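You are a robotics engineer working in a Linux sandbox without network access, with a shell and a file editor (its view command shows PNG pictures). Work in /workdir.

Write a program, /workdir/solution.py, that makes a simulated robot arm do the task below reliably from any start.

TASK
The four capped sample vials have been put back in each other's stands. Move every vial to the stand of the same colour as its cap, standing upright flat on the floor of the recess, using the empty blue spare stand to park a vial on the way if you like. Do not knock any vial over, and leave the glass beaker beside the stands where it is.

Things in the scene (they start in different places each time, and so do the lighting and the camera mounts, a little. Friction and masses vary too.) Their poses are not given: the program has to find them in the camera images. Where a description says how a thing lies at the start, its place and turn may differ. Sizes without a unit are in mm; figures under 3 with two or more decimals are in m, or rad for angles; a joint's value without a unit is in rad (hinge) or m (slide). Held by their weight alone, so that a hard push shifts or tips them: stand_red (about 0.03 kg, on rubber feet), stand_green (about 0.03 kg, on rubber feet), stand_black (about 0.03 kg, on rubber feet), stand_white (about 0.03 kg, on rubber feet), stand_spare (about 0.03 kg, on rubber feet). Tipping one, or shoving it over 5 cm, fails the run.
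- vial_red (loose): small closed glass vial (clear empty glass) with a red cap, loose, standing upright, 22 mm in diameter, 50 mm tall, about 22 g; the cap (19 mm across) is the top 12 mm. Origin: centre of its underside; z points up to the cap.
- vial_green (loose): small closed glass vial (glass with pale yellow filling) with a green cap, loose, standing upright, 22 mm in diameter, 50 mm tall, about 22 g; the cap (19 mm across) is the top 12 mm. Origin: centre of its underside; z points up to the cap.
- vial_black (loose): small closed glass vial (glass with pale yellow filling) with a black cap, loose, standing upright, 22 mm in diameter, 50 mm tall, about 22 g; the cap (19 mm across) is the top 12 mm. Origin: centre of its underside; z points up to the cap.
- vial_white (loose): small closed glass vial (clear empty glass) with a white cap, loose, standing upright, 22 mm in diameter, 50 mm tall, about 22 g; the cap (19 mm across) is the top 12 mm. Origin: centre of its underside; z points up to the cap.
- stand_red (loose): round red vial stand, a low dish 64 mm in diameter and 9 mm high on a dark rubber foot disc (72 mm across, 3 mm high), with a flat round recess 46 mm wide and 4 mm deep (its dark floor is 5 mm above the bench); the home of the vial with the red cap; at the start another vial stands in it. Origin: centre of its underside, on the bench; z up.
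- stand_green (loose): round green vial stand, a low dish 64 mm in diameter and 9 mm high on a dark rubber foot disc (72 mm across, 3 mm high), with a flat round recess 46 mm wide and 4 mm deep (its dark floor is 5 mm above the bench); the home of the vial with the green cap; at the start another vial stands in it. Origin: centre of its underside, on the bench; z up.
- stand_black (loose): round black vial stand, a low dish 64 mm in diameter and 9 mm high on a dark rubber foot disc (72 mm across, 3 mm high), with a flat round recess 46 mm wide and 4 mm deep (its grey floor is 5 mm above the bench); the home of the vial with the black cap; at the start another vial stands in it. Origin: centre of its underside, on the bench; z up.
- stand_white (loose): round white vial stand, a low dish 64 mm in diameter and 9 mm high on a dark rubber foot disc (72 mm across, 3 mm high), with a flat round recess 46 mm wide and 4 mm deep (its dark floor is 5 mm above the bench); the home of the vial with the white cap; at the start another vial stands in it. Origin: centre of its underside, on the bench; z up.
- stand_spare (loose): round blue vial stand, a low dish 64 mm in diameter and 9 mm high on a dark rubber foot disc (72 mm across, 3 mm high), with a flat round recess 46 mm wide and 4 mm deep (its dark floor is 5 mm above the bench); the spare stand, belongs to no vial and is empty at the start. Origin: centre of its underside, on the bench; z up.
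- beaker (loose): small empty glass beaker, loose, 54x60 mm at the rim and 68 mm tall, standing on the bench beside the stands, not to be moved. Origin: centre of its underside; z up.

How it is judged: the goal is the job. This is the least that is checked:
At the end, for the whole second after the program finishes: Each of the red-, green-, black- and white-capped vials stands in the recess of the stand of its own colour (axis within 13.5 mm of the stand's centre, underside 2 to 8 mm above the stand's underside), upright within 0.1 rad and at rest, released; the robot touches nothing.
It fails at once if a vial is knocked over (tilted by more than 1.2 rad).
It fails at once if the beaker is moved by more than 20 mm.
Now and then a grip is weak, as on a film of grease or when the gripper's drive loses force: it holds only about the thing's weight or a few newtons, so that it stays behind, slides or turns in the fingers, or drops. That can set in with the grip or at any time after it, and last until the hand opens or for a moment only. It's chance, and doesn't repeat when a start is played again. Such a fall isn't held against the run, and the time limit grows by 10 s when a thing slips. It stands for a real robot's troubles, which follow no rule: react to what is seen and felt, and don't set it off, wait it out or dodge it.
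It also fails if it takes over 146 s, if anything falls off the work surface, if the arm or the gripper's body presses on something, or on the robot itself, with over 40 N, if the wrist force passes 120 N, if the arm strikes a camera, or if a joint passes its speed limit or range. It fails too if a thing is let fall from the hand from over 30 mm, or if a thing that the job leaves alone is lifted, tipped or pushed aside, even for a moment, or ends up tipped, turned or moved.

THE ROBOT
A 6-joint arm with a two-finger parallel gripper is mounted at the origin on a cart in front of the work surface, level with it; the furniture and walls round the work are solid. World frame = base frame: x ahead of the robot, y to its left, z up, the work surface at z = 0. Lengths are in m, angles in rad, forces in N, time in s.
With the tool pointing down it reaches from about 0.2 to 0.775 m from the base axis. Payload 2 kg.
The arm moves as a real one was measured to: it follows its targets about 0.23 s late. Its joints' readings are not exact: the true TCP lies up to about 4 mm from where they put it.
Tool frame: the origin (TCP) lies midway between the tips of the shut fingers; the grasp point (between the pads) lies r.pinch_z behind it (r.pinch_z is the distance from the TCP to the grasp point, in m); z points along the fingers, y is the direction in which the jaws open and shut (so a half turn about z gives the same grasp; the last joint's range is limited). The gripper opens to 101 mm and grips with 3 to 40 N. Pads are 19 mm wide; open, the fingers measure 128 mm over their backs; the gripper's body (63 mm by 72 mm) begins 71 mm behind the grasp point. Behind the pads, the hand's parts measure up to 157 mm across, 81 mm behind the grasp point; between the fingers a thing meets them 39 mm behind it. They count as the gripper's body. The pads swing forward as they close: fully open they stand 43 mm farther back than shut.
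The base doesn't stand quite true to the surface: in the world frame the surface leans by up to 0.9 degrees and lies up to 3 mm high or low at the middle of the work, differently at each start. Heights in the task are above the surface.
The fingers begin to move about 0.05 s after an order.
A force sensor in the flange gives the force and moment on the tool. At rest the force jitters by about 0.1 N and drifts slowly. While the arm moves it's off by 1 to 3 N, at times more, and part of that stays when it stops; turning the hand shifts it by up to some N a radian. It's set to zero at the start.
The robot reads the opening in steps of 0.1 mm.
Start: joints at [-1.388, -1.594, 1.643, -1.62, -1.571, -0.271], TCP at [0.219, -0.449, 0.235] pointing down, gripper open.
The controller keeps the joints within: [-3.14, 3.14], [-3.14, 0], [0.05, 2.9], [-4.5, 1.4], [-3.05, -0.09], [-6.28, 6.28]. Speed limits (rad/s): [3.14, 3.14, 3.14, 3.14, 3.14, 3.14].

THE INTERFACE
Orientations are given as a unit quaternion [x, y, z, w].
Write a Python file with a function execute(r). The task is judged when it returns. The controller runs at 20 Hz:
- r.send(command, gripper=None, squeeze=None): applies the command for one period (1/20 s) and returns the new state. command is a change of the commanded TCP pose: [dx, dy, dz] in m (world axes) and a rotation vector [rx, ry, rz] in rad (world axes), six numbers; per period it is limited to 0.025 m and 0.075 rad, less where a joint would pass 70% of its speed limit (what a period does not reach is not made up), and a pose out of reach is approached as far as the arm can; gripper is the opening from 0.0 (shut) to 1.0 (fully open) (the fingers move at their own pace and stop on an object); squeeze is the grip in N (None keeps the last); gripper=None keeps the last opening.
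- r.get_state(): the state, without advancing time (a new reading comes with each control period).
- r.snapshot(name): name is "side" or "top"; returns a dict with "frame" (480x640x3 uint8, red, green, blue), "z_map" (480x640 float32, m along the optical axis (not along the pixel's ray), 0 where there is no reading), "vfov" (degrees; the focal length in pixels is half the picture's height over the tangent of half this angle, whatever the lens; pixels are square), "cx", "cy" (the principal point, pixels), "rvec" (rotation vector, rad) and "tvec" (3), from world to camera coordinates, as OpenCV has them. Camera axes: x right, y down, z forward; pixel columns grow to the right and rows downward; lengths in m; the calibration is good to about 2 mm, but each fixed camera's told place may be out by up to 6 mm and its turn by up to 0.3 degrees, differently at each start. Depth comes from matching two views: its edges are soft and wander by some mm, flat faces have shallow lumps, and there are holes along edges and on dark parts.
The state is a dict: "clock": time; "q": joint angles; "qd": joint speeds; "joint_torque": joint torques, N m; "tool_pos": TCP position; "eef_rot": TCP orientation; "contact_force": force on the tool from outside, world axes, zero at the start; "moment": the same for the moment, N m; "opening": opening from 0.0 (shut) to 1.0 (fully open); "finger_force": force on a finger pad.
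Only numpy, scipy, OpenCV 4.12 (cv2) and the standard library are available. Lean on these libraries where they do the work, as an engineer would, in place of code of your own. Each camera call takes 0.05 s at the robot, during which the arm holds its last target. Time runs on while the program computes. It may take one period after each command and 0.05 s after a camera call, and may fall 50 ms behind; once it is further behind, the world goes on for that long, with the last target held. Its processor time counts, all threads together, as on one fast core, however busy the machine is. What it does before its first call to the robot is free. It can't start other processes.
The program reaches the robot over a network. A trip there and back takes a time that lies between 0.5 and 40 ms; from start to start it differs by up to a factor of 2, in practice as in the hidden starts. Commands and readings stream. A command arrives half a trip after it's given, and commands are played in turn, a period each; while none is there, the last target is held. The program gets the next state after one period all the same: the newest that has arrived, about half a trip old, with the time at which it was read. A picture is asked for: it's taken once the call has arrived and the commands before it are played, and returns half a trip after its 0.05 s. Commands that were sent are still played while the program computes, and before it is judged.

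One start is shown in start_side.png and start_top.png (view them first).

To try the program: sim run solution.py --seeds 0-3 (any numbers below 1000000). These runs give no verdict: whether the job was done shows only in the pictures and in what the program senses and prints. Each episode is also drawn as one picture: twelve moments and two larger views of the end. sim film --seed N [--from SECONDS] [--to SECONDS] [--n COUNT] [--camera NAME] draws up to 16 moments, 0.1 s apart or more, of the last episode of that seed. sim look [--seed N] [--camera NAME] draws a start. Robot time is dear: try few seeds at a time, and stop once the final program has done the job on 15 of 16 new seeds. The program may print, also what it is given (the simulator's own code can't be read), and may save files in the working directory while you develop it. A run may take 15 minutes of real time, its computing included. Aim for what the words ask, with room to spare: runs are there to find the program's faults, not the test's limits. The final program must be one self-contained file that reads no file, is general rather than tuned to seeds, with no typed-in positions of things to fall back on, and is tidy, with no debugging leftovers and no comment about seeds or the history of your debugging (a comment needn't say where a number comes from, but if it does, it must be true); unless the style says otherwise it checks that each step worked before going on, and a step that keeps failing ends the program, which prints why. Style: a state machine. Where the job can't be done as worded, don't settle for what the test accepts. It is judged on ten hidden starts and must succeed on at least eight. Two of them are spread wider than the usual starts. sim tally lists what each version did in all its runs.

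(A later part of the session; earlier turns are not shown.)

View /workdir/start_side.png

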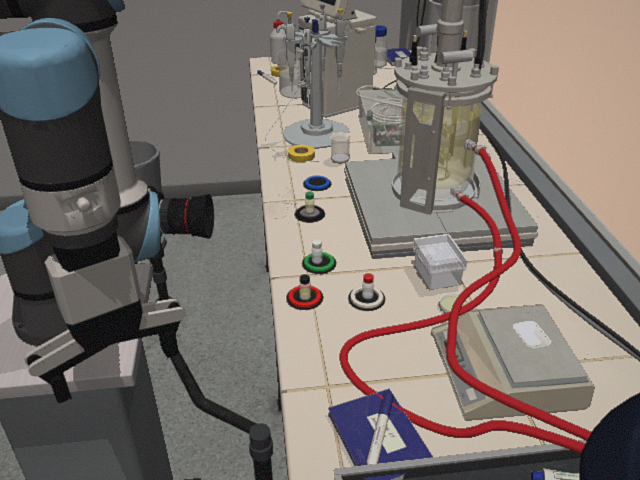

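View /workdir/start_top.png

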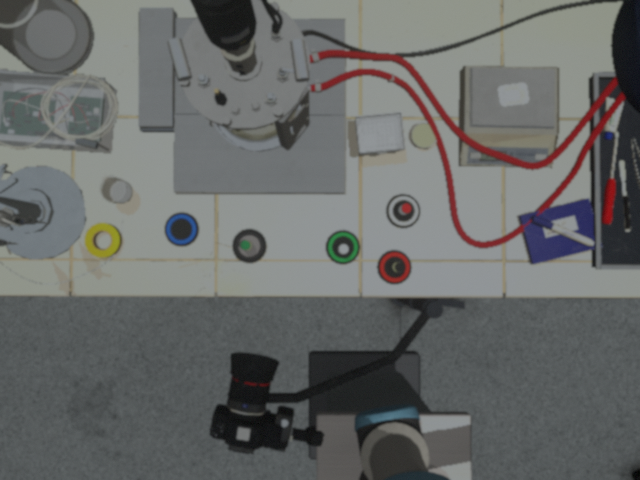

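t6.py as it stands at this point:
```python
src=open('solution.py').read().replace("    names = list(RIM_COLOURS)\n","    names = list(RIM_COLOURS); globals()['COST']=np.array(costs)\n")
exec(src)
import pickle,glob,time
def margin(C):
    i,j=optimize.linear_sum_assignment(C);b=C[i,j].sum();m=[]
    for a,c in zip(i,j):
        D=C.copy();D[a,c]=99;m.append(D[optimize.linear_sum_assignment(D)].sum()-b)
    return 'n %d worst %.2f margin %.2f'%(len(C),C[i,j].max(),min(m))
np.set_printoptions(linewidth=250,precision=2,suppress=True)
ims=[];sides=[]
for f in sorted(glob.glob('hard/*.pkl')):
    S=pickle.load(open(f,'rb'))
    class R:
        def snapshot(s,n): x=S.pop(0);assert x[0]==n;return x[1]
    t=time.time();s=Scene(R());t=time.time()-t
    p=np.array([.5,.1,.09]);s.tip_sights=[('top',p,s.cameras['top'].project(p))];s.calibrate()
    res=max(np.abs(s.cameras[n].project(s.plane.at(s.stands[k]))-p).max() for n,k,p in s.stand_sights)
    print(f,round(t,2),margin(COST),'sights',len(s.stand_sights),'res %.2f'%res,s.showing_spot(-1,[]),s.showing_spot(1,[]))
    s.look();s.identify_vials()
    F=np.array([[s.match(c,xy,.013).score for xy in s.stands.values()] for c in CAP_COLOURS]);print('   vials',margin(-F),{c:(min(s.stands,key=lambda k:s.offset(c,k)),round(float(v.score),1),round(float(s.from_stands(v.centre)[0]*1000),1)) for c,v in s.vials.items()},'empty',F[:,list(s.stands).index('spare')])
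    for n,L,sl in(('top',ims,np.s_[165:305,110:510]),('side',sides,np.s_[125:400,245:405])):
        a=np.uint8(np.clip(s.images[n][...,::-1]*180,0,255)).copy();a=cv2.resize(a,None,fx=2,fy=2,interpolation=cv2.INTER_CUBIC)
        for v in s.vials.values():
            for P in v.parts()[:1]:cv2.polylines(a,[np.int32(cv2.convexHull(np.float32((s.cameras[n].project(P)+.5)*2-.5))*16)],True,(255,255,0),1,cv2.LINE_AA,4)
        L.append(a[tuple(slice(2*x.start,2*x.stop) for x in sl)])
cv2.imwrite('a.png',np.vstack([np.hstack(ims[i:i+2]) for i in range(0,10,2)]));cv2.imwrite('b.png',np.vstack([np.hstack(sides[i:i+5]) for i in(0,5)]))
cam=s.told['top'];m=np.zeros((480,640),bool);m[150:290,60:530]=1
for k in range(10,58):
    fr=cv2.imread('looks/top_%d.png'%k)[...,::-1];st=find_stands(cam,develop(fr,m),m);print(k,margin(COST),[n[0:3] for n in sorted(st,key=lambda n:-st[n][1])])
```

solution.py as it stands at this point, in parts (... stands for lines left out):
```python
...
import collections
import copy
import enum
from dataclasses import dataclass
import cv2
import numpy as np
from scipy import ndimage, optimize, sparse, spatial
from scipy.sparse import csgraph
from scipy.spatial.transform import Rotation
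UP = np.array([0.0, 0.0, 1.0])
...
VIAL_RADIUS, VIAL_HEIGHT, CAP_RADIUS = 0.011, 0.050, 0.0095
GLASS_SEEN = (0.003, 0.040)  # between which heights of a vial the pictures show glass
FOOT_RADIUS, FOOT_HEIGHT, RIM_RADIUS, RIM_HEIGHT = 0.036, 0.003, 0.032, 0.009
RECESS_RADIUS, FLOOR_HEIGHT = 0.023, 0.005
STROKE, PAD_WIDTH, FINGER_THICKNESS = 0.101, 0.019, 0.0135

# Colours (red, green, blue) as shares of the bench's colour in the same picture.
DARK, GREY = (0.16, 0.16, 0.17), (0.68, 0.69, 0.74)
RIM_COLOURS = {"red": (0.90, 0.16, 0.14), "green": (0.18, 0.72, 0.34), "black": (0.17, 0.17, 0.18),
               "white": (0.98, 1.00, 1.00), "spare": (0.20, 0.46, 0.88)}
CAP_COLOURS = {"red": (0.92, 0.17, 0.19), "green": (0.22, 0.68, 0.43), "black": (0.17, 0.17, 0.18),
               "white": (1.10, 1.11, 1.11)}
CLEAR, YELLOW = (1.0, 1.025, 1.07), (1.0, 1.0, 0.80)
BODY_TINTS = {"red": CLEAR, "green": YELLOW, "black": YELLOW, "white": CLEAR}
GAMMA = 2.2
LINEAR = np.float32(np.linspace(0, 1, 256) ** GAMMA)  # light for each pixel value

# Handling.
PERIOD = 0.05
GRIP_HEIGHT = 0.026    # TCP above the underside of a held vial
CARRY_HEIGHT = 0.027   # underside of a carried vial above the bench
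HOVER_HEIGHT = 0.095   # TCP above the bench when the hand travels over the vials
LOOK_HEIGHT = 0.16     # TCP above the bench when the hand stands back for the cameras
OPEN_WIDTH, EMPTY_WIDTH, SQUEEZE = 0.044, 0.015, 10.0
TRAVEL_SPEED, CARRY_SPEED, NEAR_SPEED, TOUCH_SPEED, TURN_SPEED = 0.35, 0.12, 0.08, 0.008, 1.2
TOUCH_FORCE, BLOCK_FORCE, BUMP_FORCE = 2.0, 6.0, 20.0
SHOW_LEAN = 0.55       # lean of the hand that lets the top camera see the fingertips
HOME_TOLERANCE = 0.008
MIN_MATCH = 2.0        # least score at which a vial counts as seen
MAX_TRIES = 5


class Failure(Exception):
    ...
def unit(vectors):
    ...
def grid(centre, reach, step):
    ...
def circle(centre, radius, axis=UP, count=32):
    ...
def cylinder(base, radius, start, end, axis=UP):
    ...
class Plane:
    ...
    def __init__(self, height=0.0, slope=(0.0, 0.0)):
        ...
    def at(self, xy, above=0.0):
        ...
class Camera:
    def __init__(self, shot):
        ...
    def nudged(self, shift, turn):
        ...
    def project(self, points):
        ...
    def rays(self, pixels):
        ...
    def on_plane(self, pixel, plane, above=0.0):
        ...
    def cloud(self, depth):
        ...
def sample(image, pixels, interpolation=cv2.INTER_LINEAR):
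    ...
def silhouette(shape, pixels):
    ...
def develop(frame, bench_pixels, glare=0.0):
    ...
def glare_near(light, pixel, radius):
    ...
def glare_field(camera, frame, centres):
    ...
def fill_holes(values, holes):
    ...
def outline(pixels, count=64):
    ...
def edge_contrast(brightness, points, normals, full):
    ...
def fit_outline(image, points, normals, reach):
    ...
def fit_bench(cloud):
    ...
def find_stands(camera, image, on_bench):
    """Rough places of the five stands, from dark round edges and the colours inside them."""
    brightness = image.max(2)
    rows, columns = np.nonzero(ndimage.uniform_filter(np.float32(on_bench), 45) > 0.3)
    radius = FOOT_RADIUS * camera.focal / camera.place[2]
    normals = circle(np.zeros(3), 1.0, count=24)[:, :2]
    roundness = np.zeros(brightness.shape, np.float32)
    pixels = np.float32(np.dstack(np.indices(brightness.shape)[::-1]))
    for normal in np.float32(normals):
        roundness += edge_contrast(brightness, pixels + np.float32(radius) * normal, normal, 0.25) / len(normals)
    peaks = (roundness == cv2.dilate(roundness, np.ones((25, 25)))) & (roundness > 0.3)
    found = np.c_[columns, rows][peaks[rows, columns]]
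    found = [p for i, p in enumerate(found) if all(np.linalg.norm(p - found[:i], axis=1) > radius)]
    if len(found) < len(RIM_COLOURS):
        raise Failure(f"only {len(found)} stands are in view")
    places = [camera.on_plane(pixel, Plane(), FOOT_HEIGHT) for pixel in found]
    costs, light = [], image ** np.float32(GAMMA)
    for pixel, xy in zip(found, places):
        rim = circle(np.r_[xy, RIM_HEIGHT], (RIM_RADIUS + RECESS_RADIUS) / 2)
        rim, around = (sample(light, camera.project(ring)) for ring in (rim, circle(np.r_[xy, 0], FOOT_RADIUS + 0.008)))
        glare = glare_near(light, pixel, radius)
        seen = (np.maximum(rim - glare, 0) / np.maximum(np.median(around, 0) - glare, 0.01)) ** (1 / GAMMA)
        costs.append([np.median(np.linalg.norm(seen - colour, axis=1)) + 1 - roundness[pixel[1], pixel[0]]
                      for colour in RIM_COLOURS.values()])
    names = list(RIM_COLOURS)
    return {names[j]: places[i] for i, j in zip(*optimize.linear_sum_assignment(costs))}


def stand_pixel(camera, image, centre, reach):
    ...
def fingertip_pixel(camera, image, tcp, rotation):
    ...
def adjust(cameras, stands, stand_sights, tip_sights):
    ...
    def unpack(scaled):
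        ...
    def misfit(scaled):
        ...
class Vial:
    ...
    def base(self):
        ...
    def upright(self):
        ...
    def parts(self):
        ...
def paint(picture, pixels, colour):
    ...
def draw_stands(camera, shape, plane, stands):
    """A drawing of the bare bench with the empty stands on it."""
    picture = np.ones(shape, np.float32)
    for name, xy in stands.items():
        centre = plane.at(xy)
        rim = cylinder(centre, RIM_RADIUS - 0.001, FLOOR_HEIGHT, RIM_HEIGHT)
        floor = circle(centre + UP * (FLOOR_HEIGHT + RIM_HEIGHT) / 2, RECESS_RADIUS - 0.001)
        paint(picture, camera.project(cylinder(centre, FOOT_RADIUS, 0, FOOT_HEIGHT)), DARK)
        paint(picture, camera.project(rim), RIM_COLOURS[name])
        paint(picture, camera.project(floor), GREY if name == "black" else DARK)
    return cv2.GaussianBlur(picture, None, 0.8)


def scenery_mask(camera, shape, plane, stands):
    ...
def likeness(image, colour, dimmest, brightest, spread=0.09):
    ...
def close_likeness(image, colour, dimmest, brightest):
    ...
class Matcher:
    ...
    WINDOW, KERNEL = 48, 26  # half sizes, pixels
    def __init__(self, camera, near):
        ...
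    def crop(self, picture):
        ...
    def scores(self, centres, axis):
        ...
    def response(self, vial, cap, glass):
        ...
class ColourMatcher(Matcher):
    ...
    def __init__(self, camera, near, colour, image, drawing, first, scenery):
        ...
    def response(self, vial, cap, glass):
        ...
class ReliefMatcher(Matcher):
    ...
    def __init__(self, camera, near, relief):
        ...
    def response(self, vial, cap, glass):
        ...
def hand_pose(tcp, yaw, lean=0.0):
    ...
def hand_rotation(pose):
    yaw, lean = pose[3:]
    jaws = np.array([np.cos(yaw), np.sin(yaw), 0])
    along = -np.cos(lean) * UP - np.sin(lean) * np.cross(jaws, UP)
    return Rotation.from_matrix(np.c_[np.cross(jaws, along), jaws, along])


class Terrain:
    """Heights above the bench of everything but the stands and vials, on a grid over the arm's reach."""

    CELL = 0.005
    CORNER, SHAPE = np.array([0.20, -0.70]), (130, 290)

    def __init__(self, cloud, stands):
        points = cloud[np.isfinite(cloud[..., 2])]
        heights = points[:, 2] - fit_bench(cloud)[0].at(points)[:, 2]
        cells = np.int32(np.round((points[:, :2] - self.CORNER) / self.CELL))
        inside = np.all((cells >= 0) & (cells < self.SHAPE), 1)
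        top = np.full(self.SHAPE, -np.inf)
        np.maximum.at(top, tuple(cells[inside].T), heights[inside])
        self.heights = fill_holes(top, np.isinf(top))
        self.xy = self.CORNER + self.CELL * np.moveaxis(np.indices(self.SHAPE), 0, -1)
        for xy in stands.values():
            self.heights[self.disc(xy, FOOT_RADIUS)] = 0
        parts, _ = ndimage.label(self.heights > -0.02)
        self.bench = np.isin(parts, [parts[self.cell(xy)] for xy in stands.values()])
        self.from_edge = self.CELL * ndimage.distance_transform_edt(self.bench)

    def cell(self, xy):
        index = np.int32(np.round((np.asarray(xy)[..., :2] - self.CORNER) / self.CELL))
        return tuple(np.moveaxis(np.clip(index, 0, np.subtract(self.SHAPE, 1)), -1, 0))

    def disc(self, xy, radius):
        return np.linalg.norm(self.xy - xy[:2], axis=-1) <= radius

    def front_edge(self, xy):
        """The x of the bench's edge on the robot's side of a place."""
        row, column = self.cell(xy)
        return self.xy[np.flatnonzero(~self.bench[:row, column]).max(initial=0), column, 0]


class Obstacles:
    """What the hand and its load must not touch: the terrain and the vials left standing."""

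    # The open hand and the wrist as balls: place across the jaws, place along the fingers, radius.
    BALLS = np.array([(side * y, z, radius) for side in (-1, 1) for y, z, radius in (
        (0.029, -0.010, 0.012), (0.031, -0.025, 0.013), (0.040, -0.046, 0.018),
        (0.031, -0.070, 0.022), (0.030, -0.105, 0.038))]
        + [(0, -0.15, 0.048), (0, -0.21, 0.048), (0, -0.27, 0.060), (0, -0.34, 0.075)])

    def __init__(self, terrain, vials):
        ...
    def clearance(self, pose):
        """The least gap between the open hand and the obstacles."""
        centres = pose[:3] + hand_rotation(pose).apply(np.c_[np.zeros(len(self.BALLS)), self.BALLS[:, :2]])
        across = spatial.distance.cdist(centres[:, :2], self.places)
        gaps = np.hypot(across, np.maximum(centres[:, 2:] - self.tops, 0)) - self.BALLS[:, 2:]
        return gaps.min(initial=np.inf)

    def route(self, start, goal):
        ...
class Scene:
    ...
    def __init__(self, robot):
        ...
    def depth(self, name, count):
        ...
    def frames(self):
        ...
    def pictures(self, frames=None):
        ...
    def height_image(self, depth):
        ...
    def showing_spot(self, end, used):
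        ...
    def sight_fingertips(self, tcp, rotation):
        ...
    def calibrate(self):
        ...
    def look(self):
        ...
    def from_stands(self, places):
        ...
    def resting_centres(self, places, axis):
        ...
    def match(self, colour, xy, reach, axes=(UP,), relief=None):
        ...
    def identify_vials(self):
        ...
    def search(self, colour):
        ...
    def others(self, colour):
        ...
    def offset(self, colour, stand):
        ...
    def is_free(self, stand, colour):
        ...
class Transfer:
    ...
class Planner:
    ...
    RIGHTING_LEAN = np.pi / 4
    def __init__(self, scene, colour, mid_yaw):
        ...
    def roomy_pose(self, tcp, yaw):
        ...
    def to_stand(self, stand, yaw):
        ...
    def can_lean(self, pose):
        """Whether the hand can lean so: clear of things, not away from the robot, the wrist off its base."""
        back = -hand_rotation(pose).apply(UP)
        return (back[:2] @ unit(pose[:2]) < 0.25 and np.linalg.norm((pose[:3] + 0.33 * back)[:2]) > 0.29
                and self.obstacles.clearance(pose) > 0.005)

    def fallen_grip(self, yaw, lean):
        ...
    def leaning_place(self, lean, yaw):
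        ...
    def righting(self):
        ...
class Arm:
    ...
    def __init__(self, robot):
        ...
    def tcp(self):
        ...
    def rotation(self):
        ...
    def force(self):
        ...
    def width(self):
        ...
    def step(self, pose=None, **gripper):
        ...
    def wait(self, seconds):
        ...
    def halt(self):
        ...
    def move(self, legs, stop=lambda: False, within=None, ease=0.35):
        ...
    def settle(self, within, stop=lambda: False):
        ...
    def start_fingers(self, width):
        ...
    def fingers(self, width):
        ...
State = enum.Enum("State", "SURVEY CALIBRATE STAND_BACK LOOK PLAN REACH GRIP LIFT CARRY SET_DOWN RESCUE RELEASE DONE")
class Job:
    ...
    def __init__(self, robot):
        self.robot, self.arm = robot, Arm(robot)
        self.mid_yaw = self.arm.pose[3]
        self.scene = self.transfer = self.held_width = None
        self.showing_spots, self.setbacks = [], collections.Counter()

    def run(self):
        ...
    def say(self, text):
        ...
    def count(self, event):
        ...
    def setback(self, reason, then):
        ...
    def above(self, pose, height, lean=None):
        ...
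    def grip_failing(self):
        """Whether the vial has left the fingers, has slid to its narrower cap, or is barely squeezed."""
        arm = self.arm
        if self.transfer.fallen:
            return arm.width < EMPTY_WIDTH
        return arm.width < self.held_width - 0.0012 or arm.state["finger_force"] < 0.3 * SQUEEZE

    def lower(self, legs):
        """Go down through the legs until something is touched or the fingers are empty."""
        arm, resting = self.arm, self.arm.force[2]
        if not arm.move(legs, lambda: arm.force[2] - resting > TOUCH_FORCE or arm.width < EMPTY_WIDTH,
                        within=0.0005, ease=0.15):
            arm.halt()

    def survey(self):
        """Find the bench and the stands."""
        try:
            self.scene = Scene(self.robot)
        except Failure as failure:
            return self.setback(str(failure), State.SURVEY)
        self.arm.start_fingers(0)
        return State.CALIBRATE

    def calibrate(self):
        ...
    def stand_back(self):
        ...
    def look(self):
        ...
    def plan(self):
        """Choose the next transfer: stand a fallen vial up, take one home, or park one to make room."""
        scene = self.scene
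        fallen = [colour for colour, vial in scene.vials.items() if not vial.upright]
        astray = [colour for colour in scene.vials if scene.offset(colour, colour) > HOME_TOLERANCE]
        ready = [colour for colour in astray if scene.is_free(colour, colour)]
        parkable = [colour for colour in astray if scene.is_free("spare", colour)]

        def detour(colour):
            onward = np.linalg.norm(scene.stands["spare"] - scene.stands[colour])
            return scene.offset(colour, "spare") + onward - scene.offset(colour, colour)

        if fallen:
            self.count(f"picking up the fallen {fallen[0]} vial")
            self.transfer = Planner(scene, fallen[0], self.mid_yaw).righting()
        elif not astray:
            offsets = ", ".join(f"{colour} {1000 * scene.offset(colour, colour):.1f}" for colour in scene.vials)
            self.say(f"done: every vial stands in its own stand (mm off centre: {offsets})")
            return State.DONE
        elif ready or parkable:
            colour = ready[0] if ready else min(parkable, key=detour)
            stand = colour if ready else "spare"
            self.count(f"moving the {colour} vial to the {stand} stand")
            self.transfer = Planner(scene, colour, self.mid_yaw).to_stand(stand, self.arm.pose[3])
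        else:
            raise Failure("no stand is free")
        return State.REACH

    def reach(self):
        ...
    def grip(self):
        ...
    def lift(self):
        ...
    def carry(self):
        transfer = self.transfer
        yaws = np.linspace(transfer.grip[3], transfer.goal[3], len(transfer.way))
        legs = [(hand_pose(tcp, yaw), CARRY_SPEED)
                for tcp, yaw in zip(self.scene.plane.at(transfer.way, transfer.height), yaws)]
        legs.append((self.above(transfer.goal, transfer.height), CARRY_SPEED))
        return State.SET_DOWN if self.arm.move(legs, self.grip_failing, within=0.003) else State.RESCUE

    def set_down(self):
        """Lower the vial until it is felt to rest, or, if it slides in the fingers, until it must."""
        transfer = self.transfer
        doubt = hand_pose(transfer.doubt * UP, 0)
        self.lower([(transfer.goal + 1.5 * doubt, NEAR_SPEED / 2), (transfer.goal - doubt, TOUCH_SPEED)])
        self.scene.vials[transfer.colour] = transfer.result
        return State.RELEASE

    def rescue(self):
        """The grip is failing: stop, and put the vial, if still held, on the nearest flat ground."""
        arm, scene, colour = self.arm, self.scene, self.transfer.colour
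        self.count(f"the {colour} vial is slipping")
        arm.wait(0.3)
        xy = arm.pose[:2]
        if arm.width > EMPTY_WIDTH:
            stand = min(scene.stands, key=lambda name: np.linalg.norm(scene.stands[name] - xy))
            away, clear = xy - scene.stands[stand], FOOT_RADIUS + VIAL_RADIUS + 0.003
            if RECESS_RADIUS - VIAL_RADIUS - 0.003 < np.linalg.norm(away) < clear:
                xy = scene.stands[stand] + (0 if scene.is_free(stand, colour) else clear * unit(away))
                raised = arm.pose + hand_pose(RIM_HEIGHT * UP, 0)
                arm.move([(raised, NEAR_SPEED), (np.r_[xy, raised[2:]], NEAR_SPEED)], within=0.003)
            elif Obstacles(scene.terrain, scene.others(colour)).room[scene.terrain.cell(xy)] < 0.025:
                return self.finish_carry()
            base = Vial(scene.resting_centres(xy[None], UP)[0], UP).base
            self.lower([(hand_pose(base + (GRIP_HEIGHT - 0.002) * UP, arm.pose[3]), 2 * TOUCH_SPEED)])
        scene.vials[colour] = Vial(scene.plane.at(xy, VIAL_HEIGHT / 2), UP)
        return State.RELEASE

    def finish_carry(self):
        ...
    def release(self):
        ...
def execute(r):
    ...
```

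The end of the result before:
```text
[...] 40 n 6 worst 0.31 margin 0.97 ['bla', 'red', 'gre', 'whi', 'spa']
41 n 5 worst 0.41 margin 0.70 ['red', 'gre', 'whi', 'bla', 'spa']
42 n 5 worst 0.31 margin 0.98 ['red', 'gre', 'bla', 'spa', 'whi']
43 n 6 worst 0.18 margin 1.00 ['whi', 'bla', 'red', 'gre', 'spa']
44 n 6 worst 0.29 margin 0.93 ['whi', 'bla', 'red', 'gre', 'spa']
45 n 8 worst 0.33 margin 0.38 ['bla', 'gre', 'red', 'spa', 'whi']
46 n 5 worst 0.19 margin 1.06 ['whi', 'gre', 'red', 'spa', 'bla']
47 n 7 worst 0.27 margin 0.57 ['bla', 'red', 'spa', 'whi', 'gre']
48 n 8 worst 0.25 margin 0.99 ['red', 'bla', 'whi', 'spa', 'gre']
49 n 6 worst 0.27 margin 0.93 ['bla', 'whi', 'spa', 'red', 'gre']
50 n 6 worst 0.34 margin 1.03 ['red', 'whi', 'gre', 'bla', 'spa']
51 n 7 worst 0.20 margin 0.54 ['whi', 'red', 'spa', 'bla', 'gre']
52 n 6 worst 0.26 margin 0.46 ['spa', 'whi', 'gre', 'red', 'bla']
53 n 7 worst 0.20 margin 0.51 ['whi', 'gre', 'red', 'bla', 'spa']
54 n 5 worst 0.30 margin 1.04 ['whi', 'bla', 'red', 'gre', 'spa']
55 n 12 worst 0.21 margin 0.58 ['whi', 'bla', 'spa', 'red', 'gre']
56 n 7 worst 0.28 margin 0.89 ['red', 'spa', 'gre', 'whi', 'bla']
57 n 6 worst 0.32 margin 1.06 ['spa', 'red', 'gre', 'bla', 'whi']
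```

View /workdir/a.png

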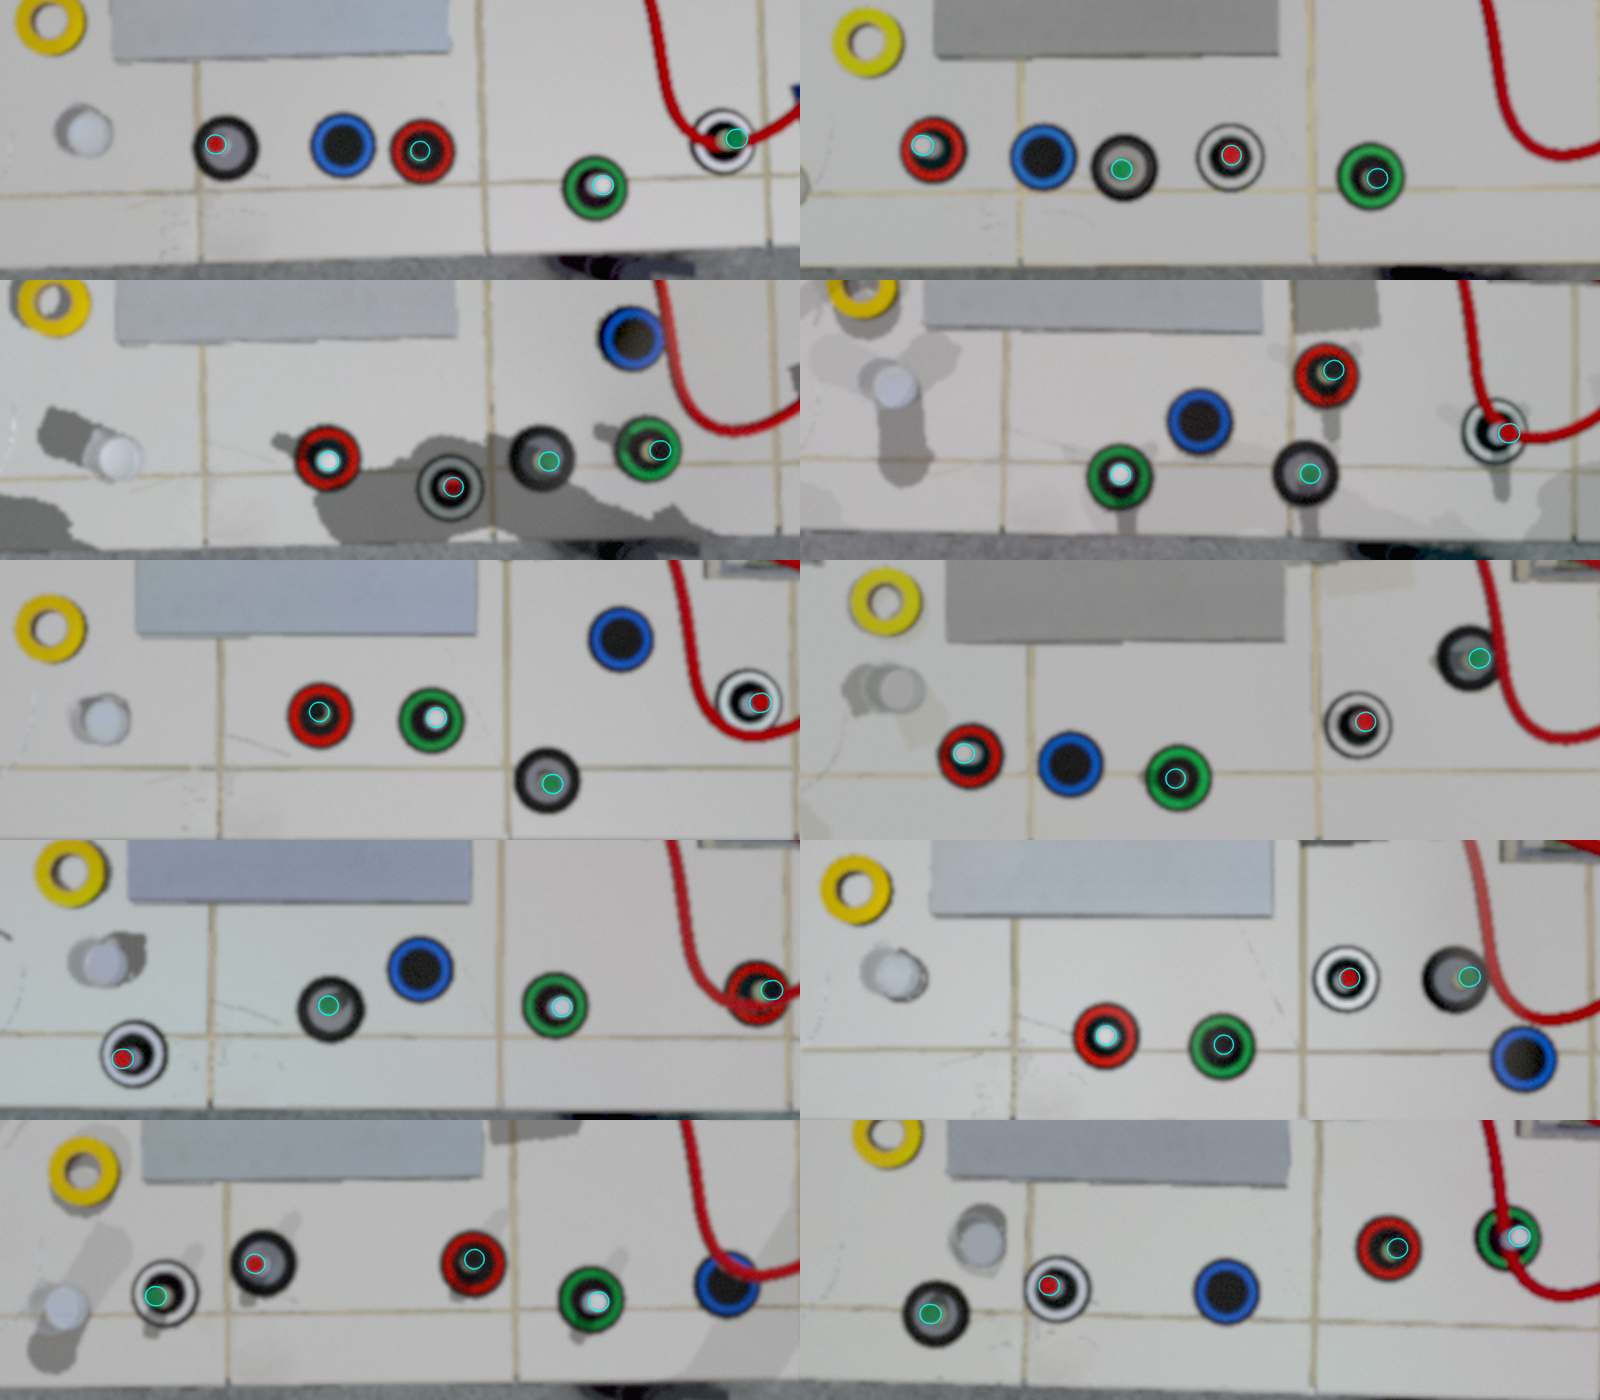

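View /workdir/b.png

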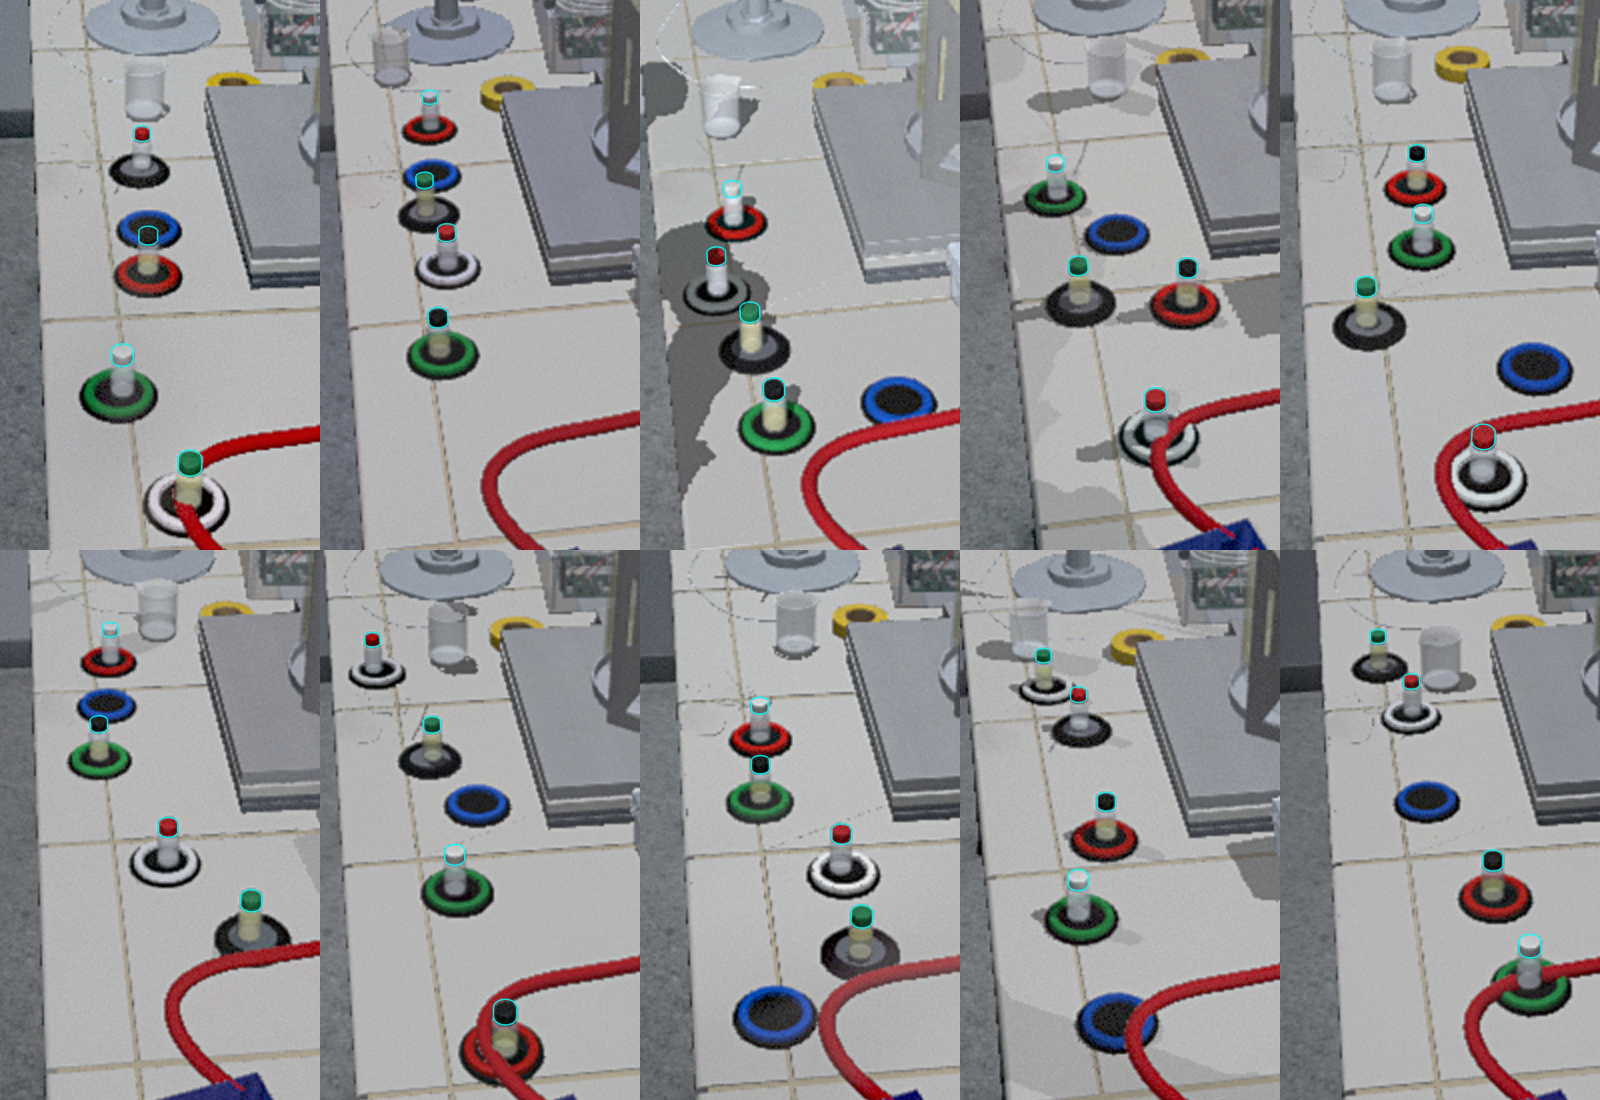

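```bash
cd /workdir; python3 - <<'E'
s=open('part1.py').read()
a=s.index("    for pixel, xy in zip(found, places):");b=s.index("    names = list(RIM_COLOURS)")
s=s[:a]+'''    for pixel, xy in zip(found, places):
        glare = glare_near(light, pixel, radius)
        floor, rim, bench = (
            np.maximum(sample(light, camera.project(circle(np.r_[xy, FLOOR_HEIGHT], ring))) - glare, 1e-3)
            for ring in (RECESS_RADIUS - 0.006, (RIM_RADIUS + RECESS_RADIUS) / 2, FOOT_RADIUS + 0.008))
        floor, rim = ((ring / np.median(bench, 0)) ** (1 / GAMMA) for ring in (floor, rim))
        costs.append([np.median(np.linalg.norm(rim - RIM_COLOURS[name], axis=1))
                      + np.percentile(np.linalg.norm(floor - FLOOR_COLOURS[name], axis=1), 30)
                      - roundness[pixel[1], pixel[0]] for name in RIM_COLOURS])
'''+s[b:]
s=s.replace("CAP_COLOURS = {",'FLOOR_COLOURS = {name: GREY if name == "black" else DARK for name in RIM_COLOURS}\nCAP_COLOURS = {')
s=s.replace('camera.project(floor), GREY if name == "black" else DARK)','camera.project(floor), FLOOR_COLOURS[name])')
s=s.replace("HOVER_HEIGHT = 0.095   #","HOVER_HEIGHT = 0.105   #").replace("= 2.0, 6.0, 20.0","= 3.5, 6.0, 30.0")
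open('part1.py','w').write(s)
s=open('part2.py').read()
s=s.replace("np.array([0.20, -0.70]), (130, 290)","np.array([0.08, -0.70]), (154, 290)")
s=s.replace('''        for xy in stands.values():
            self.heights[self.disc(xy, FOOT_RADIUS)] = 0
''','''        self.heights[self.disc(np.zeros(2), self.OWN_BASE)] = -1
        for xy in stands.values():
            self.heights[self.disc(xy, FOOT_RADIUS)] = 0
''').replace("    CELL = 0.005\n","    CELL, OWN_BASE = 0.005, 0.23\n")
s=s.replace("    # The open hand and the wrist as balls","    # The open hand as balls").replace("(0, -0.27, 0.060), (0, -0.34, 0.075)])","(0, -0.27, 0.060)])\n    WRIST_RADIUS = 0.075")
s=s.replace('''        """The least gap between the open hand and the obstacles."""
        centres = pose[:3] + hand_rotation(pose).apply(np.c_[np.zeros(len(self.BALLS)), self.BALLS[:, :2]])
        across = spatial.distance.cdist(centres[:, :2], self.places)
        gaps = np.hypot(across, np.maximum(centres[:, 2:] - self.tops, 0)) - self.BALLS[:, 2:]
''','''        """The least gap between the obstacles and the open hand or the wrist."""
        hand = pose[:3] + hand_rotation(pose).apply(np.c_[np.zeros(len(self.BALLS)), self.BALLS[:, :2]])
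        centres, radii = np.vstack([hand, wrist_joints(pose)]), np.r_[self.BALLS[:, 2], [self.WRIST_RADIUS] * 3]
        across = spatial.distance.cdist(centres[:, :2], self.places)
        gaps = np.hypot(across, np.maximum(centres[:, 2:] - self.tops, 0)) - radii[:, None]
''')
s=s.replace('''class Terrain:''','''def wrist_joints(pose):
    """The centres of the wrist's three housings, from the hand towards the forearm."""
    length, link, offset = 0.333, 0.100, 0.133
    along = hand_rotation(pose).apply(UP)
    last = pose[:3] - length * along
    base_angle = np.arctan2(last[1], last[0]) - np.arcsin(offset / max(np.linalg.norm(last[:2]), offset))
    sideways = np.array([-np.sin(base_angle), np.cos(base_angle), 0])
    middle = last + link * unit(np.cross(sideways, along))
    return np.array([last, middle, middle - offset * sideways])


class Terrain:''')
s=s.replace('''        return (back[:2] @ unit(pose[:2]) < 0.25 and np.linalg.norm((pose[:3] + 0.33 * back)[:2]) > 0.29
''','''        return (back[:2] @ unit(pose[:2]) < 0.25 and np.linalg.norm(wrist_joints(pose)[:, :2], axis=1).min() > 0.21
''')
a=s.index("    def lower(self");b=s.index("    def survey(self)")
s=s[:a]+'''    def lower(self, rest, doubt, speed):
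        """Lower the held vial until it is felt to rest or, if it slides in the fingers, until it must.

        A touch that comes early may be a blip of the sensor, so it is felt for a second time.
        """
        arm, resting, margin = self.arm, self.arm.force[2], hand_pose(doubt * UP, 0)
        legs = [(rest + 1.5 * margin, speed), (rest - margin, TOUCH_SPEED)]
        for attempt in (legs, legs[1:]):
            if arm.move(attempt, lambda: arm.force[2] - resting > TOUCH_FORCE or arm.width < EMPTY_WIDTH,
                        within=0.0005, ease=0.15):
                return
            arm.halt()
            if arm.tcp[2] < rest[2] + doubt or arm.width < EMPTY_WIDTH:
                return

'''+s[b:]
a=s.index("    def set_down(self");b=s.index("    def rescue(self)")
s=s[:a]+'''    def set_down(self):
        transfer = self.transfer
        self.lower(transfer.goal, transfer.doubt, NEAR_SPEED / 2)
        if self.arm.width < EMPTY_WIDTH:
            return State.RESCUE
        self.scene.vials[transfer.colour] = transfer.result
        self.unseated.discard(transfer.colour)
        return State.RELEASE

'''+s[b:]
s=s.replace("self.lower([(hand_pose(base + (GRIP_HEIGHT - 0.002) * UP, arm.pose[3]), 2 * TOUCH_SPEED)])","self.lower(hand_pose(base + GRIP_HEIGHT * UP, arm.pose[3]), 0.002, 2 * TOUCH_SPEED)")
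s=s.replace('''        arm.wait(0.3)
        xy = arm.pose[:2]''','''        self.unseated.add(colour)
        arm.wait(0.3)
        xy = arm.pose[:2]''')
s=s.replace("collections.Counter()\n","collections.Counter()\n        self.unseated = set()  # vials that slipped: even in its own stand, one may be leaning on the rim\n")
s=s.replace("astray = [colour for colour in scene.vials if scene.offset(colour, colour) > HOME_TOLERANCE]","astray = [colour for colour in scene.vials\n                  if scene.offset(colour, colour) > HOME_TOLERANCE or colour in self.unseated]")
open('part2.py','w').write(s)
E
cat part1.py part2.py > solution.py; python3 t6.py | grep -v vials | cut -c1-75 | sort -k7 -n | awk '{print}' | head -60
cat > t7.py <<'E'
exec(open('solution.py').read())
import pickle,glob
out=[]
for f in sorted(glob.glob('hard/*.pkl')):
    S=pickle.load(open(f,'rb'))
    class R:
        def snapshot(s,n): x=S.pop(0);assert x[0]==n;return x[1]
    s=Scene(R());p=np.array([.5,.1,.09]);s.tip_sights=[('top',p,s.cameras['top'].project(p))];s.calibrate()
    T=s.terrain;O=Obstacles(T,[]);sl=np.s_[55:115,200:265]
    a=cv2.applyColorMap(np.uint8(np.clip((T.heights[sl]+.005)/.07*255,0,255)),cv2.COLORMAP_TURBO);b=cv2.applyColorMap(np.uint8(np.clip((O.heights[sl]+.005)/.1*255,0,255)),cv2.COLORMAP_TURBO)
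    c=np.uint8(np.clip(sample(s.first['top'],s.cameras['top'].project(s.plane.at(T.xy[sl])))*180,0,255))[...,::-1]
    out.append(np.hstack([c,a,b]))
cv2.imwrite('a.png',cv2.resize(np.vstack([np.hstack(out[i:i+2]) for i in range(0,10,2)]),None,fx=4,fy=4,interpolation=0))
E
python3 t7.py
```

View /workdir/a.png

```text
hard/10.pkl 0.53 n 12 worst -0.39 margin 1.09 sights 10 res 0.09 [ 0.49 -0.
hard/15.pkl 0.51 n 9 worst -0.61 margin 0.93 sights 10 res 0.20 [0.54 0.07 
hard/20.pkl 0.54 n 17 worst -0.47 margin 0.91 sights 9 res 0.12 [ 0.53 -0.0
hard/25.pkl 0.59 n 13 worst -0.40 margin 1.07 sights 10 res 0.33 [ 0.46 -0.
hard/29.pkl 0.52 n 14 worst -0.19 margin 1.13 sights 10 res 0.10 [ 0.52 -0.
hard/33.pkl 0.5 n 11 worst -0.60 margin 0.96 sights 10 res 0.18 [ 0.48 -0.0
hard/35.pkl 0.47 n 10 worst -0.56 margin 1.07 sights 10 res 0.15 [ 0.46 -0.
hard/41.pkl 0.54 n 8 worst -0.50 margin 1.00 sights 10 res 0.14 [ 0.46 -0.0
hard/44.pkl 0.48 n 11 worst -0.67 margin 0.98 sights 10 res 0.21 [0.47 0.07
hard/49.pkl 0.5 n 11 worst -0.53 margin 1.09 sights 10 res 0.12 [ 0.48 -0.0
30 n 7 worst -0.53 margin 0.70 ['whi', 'gre', 'bla', 'red', 'spa']
18 n 7 worst -0.65 margin 0.82 ['whi', 'bla', 'spa', 'red', 'gre']
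24 n 6 worst -0.60 margin 0.90 ['bla', 'gre', 'spa', 'red', 'whi']
20 n 8 worst -0.46 margin 0.93 ['red', 'whi', 'bla', 'spa', 'gre']
23 n 7 worst -0.73 margin 0.93 ['spa', 'gre', 'red', 'whi', 'bla']
15 n 5 worst -0.65 margin 0.98 ['red', 'spa', 'bla', 'whi', 'gre']
42 n 5 worst -0.66 margin 0.98 ['red', 'gre', 'bla', 'spa', 'whi']
44 n 6 worst -0.69 margin 0.99 ['whi', 'bla', 'red', 'gre', 'spa']
16 n 6 worst -0.70 margin 1.00 ['red', 'spa', 'whi', 'bla', 'gre']
41 n 5 worst -0.51 margin 1.00 ['red', 'gre', 'whi', 'bla', 'spa']
21 n 8 worst -0.64 margin 1.01 ['bla', 'whi', 'red', 'gre', 'spa']
32 n 6 worst -0.65 margin 1.01 ['spa', 'bla', 'gre', 'red', 'whi']
12 n 7 worst -0.72 margin 1.02 ['red', 'whi', 'bla', 'gre', 'spa']
22 n 6 worst -0.67 margin 1.02 ['red', 'spa', 'whi', 'gre', 'bla']
51 n 7 worst -0.78 margin 1.02 ['whi', 'red', 'spa', 'bla', 'gre']
11 n 7 worst -0.71 margin 1.03 ['spa', 'red', 'gre', 'whi', 'bla']
52 n 6 worst -0.69 margin 1.03 ['spa', 'whi', 'gre', 'red', 'bla']
25 n 7 worst -0.36 margin 1.04 ['gre', 'spa', 'bla', 'red', 'whi']
28 n 8 worst -0.78 margin 1.04 ['whi', 'bla', 'red', 'gre', 'spa']
33 n 5 worst -0.60 margin 1.04 ['red', 'spa', 'gre', 'whi', 'bla']
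14 n 6 worst -0.55 margin 1.05 ['spa', 'bla', 'red', 'gre', 'whi']
19 n 7 worst -0.65 margin 1.05 ['gre', 'spa', 'whi', 'bla', 'red']
37 n 8 worst -0.65 margin 1.05 ['red', 'gre', 'whi', 'bla', 'spa']
13 n 5 worst -0.63 margin 1.06 ['spa', 'gre', 'whi', 'bla', 'red']
49 n 6 worst -0.50 margin 1.06 ['bla', 'whi', 'spa', 'red', 'gre']
27 n 8 worst -0.64 margin 1.07 ['spa', 'gre', 'red', 'whi', 'bla']
34 n 5 worst -0.66 margin 1.07 ['bla', 'whi', 'red', 'spa', 'gre']
38 n 6 worst -0.61 margin 1.07 ['gre', 'bla', 'whi', 'spa', 'red']
45 n 8 worst -0.60 margin 1.07 ['bla', 'gre', 'red', 'spa', 'whi']
26 n 6 worst -0.63 margin 1.08 ['gre', 'red', 'whi', 'bla', 'spa']
31 n 9 worst -0.67 margin 1.08 ['gre', 'bla', 'whi', 'spa', 'red']
56 n 7 worst -0.67 margin 1.08 ['red', 'spa', 'gre', 'whi', 'bla']
57 n 6 worst -0.56 margin 1.08 ['spa', 'red', 'gre', 'bla', 'whi']
10 n 5 worst -0.39 margin 1.09 ['bla', 'spa', 'red', 'gre', 'whi']
50 n 6 worst -0.64 margin 1.09 ['red', 'whi', 'gre', 'bla', 'spa']
53 n 7 worst -0.76 margin 1.09 ['whi', 'gre', 'red', 'bla', 'spa']
54 n 5 worst -0.63 margin 1.09 ['whi', 'bla', 'red', 'gre', 'spa']
35 n 6 worst -0.53 margin 1.10 ['whi', 'bla', 'spa', 'gre', 'red']
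40 n 6 worst -0.67 margin 1.10 ['bla', 'red', 'gre', 'whi', 'spa']
43 n 6 worst -0.78 margin 1.10 ['whi', 'bla', 'red', 'gre', 'spa']
46 n 5 worst -0.72 margin 1.10 ['whi', 'gre', 'red', 'spa', 'bla']
48 n 8 worst -0.68 margin 1.10 ['red', 'bla', 'whi', 'spa', 'gre']
47 n 7 worst -0.68 margin 1.11 ['bla', 'red', 'spa', 'whi', 'gre']
29 n 5 worst -0.21 margin 1.12 ['red', 'gre', 'bla', 'spa', 'whi']
55 n 12 worst -0.76 margin 1.12 ['whi', 'bla', 'spa', 'red', 'gre']
17 n 6 worst -0.74 margin 1.14 ['red', 'whi', 'bla', 'gre', 'spa']
36 n 5 worst -0.71 margin 1.14 ['spa', 'red', 'bla', 'whi', 'gre']
39 n 5 worst -0.78 margin 1.14 ['bla', 'gre', 'whi', 'red', 'spa']
```

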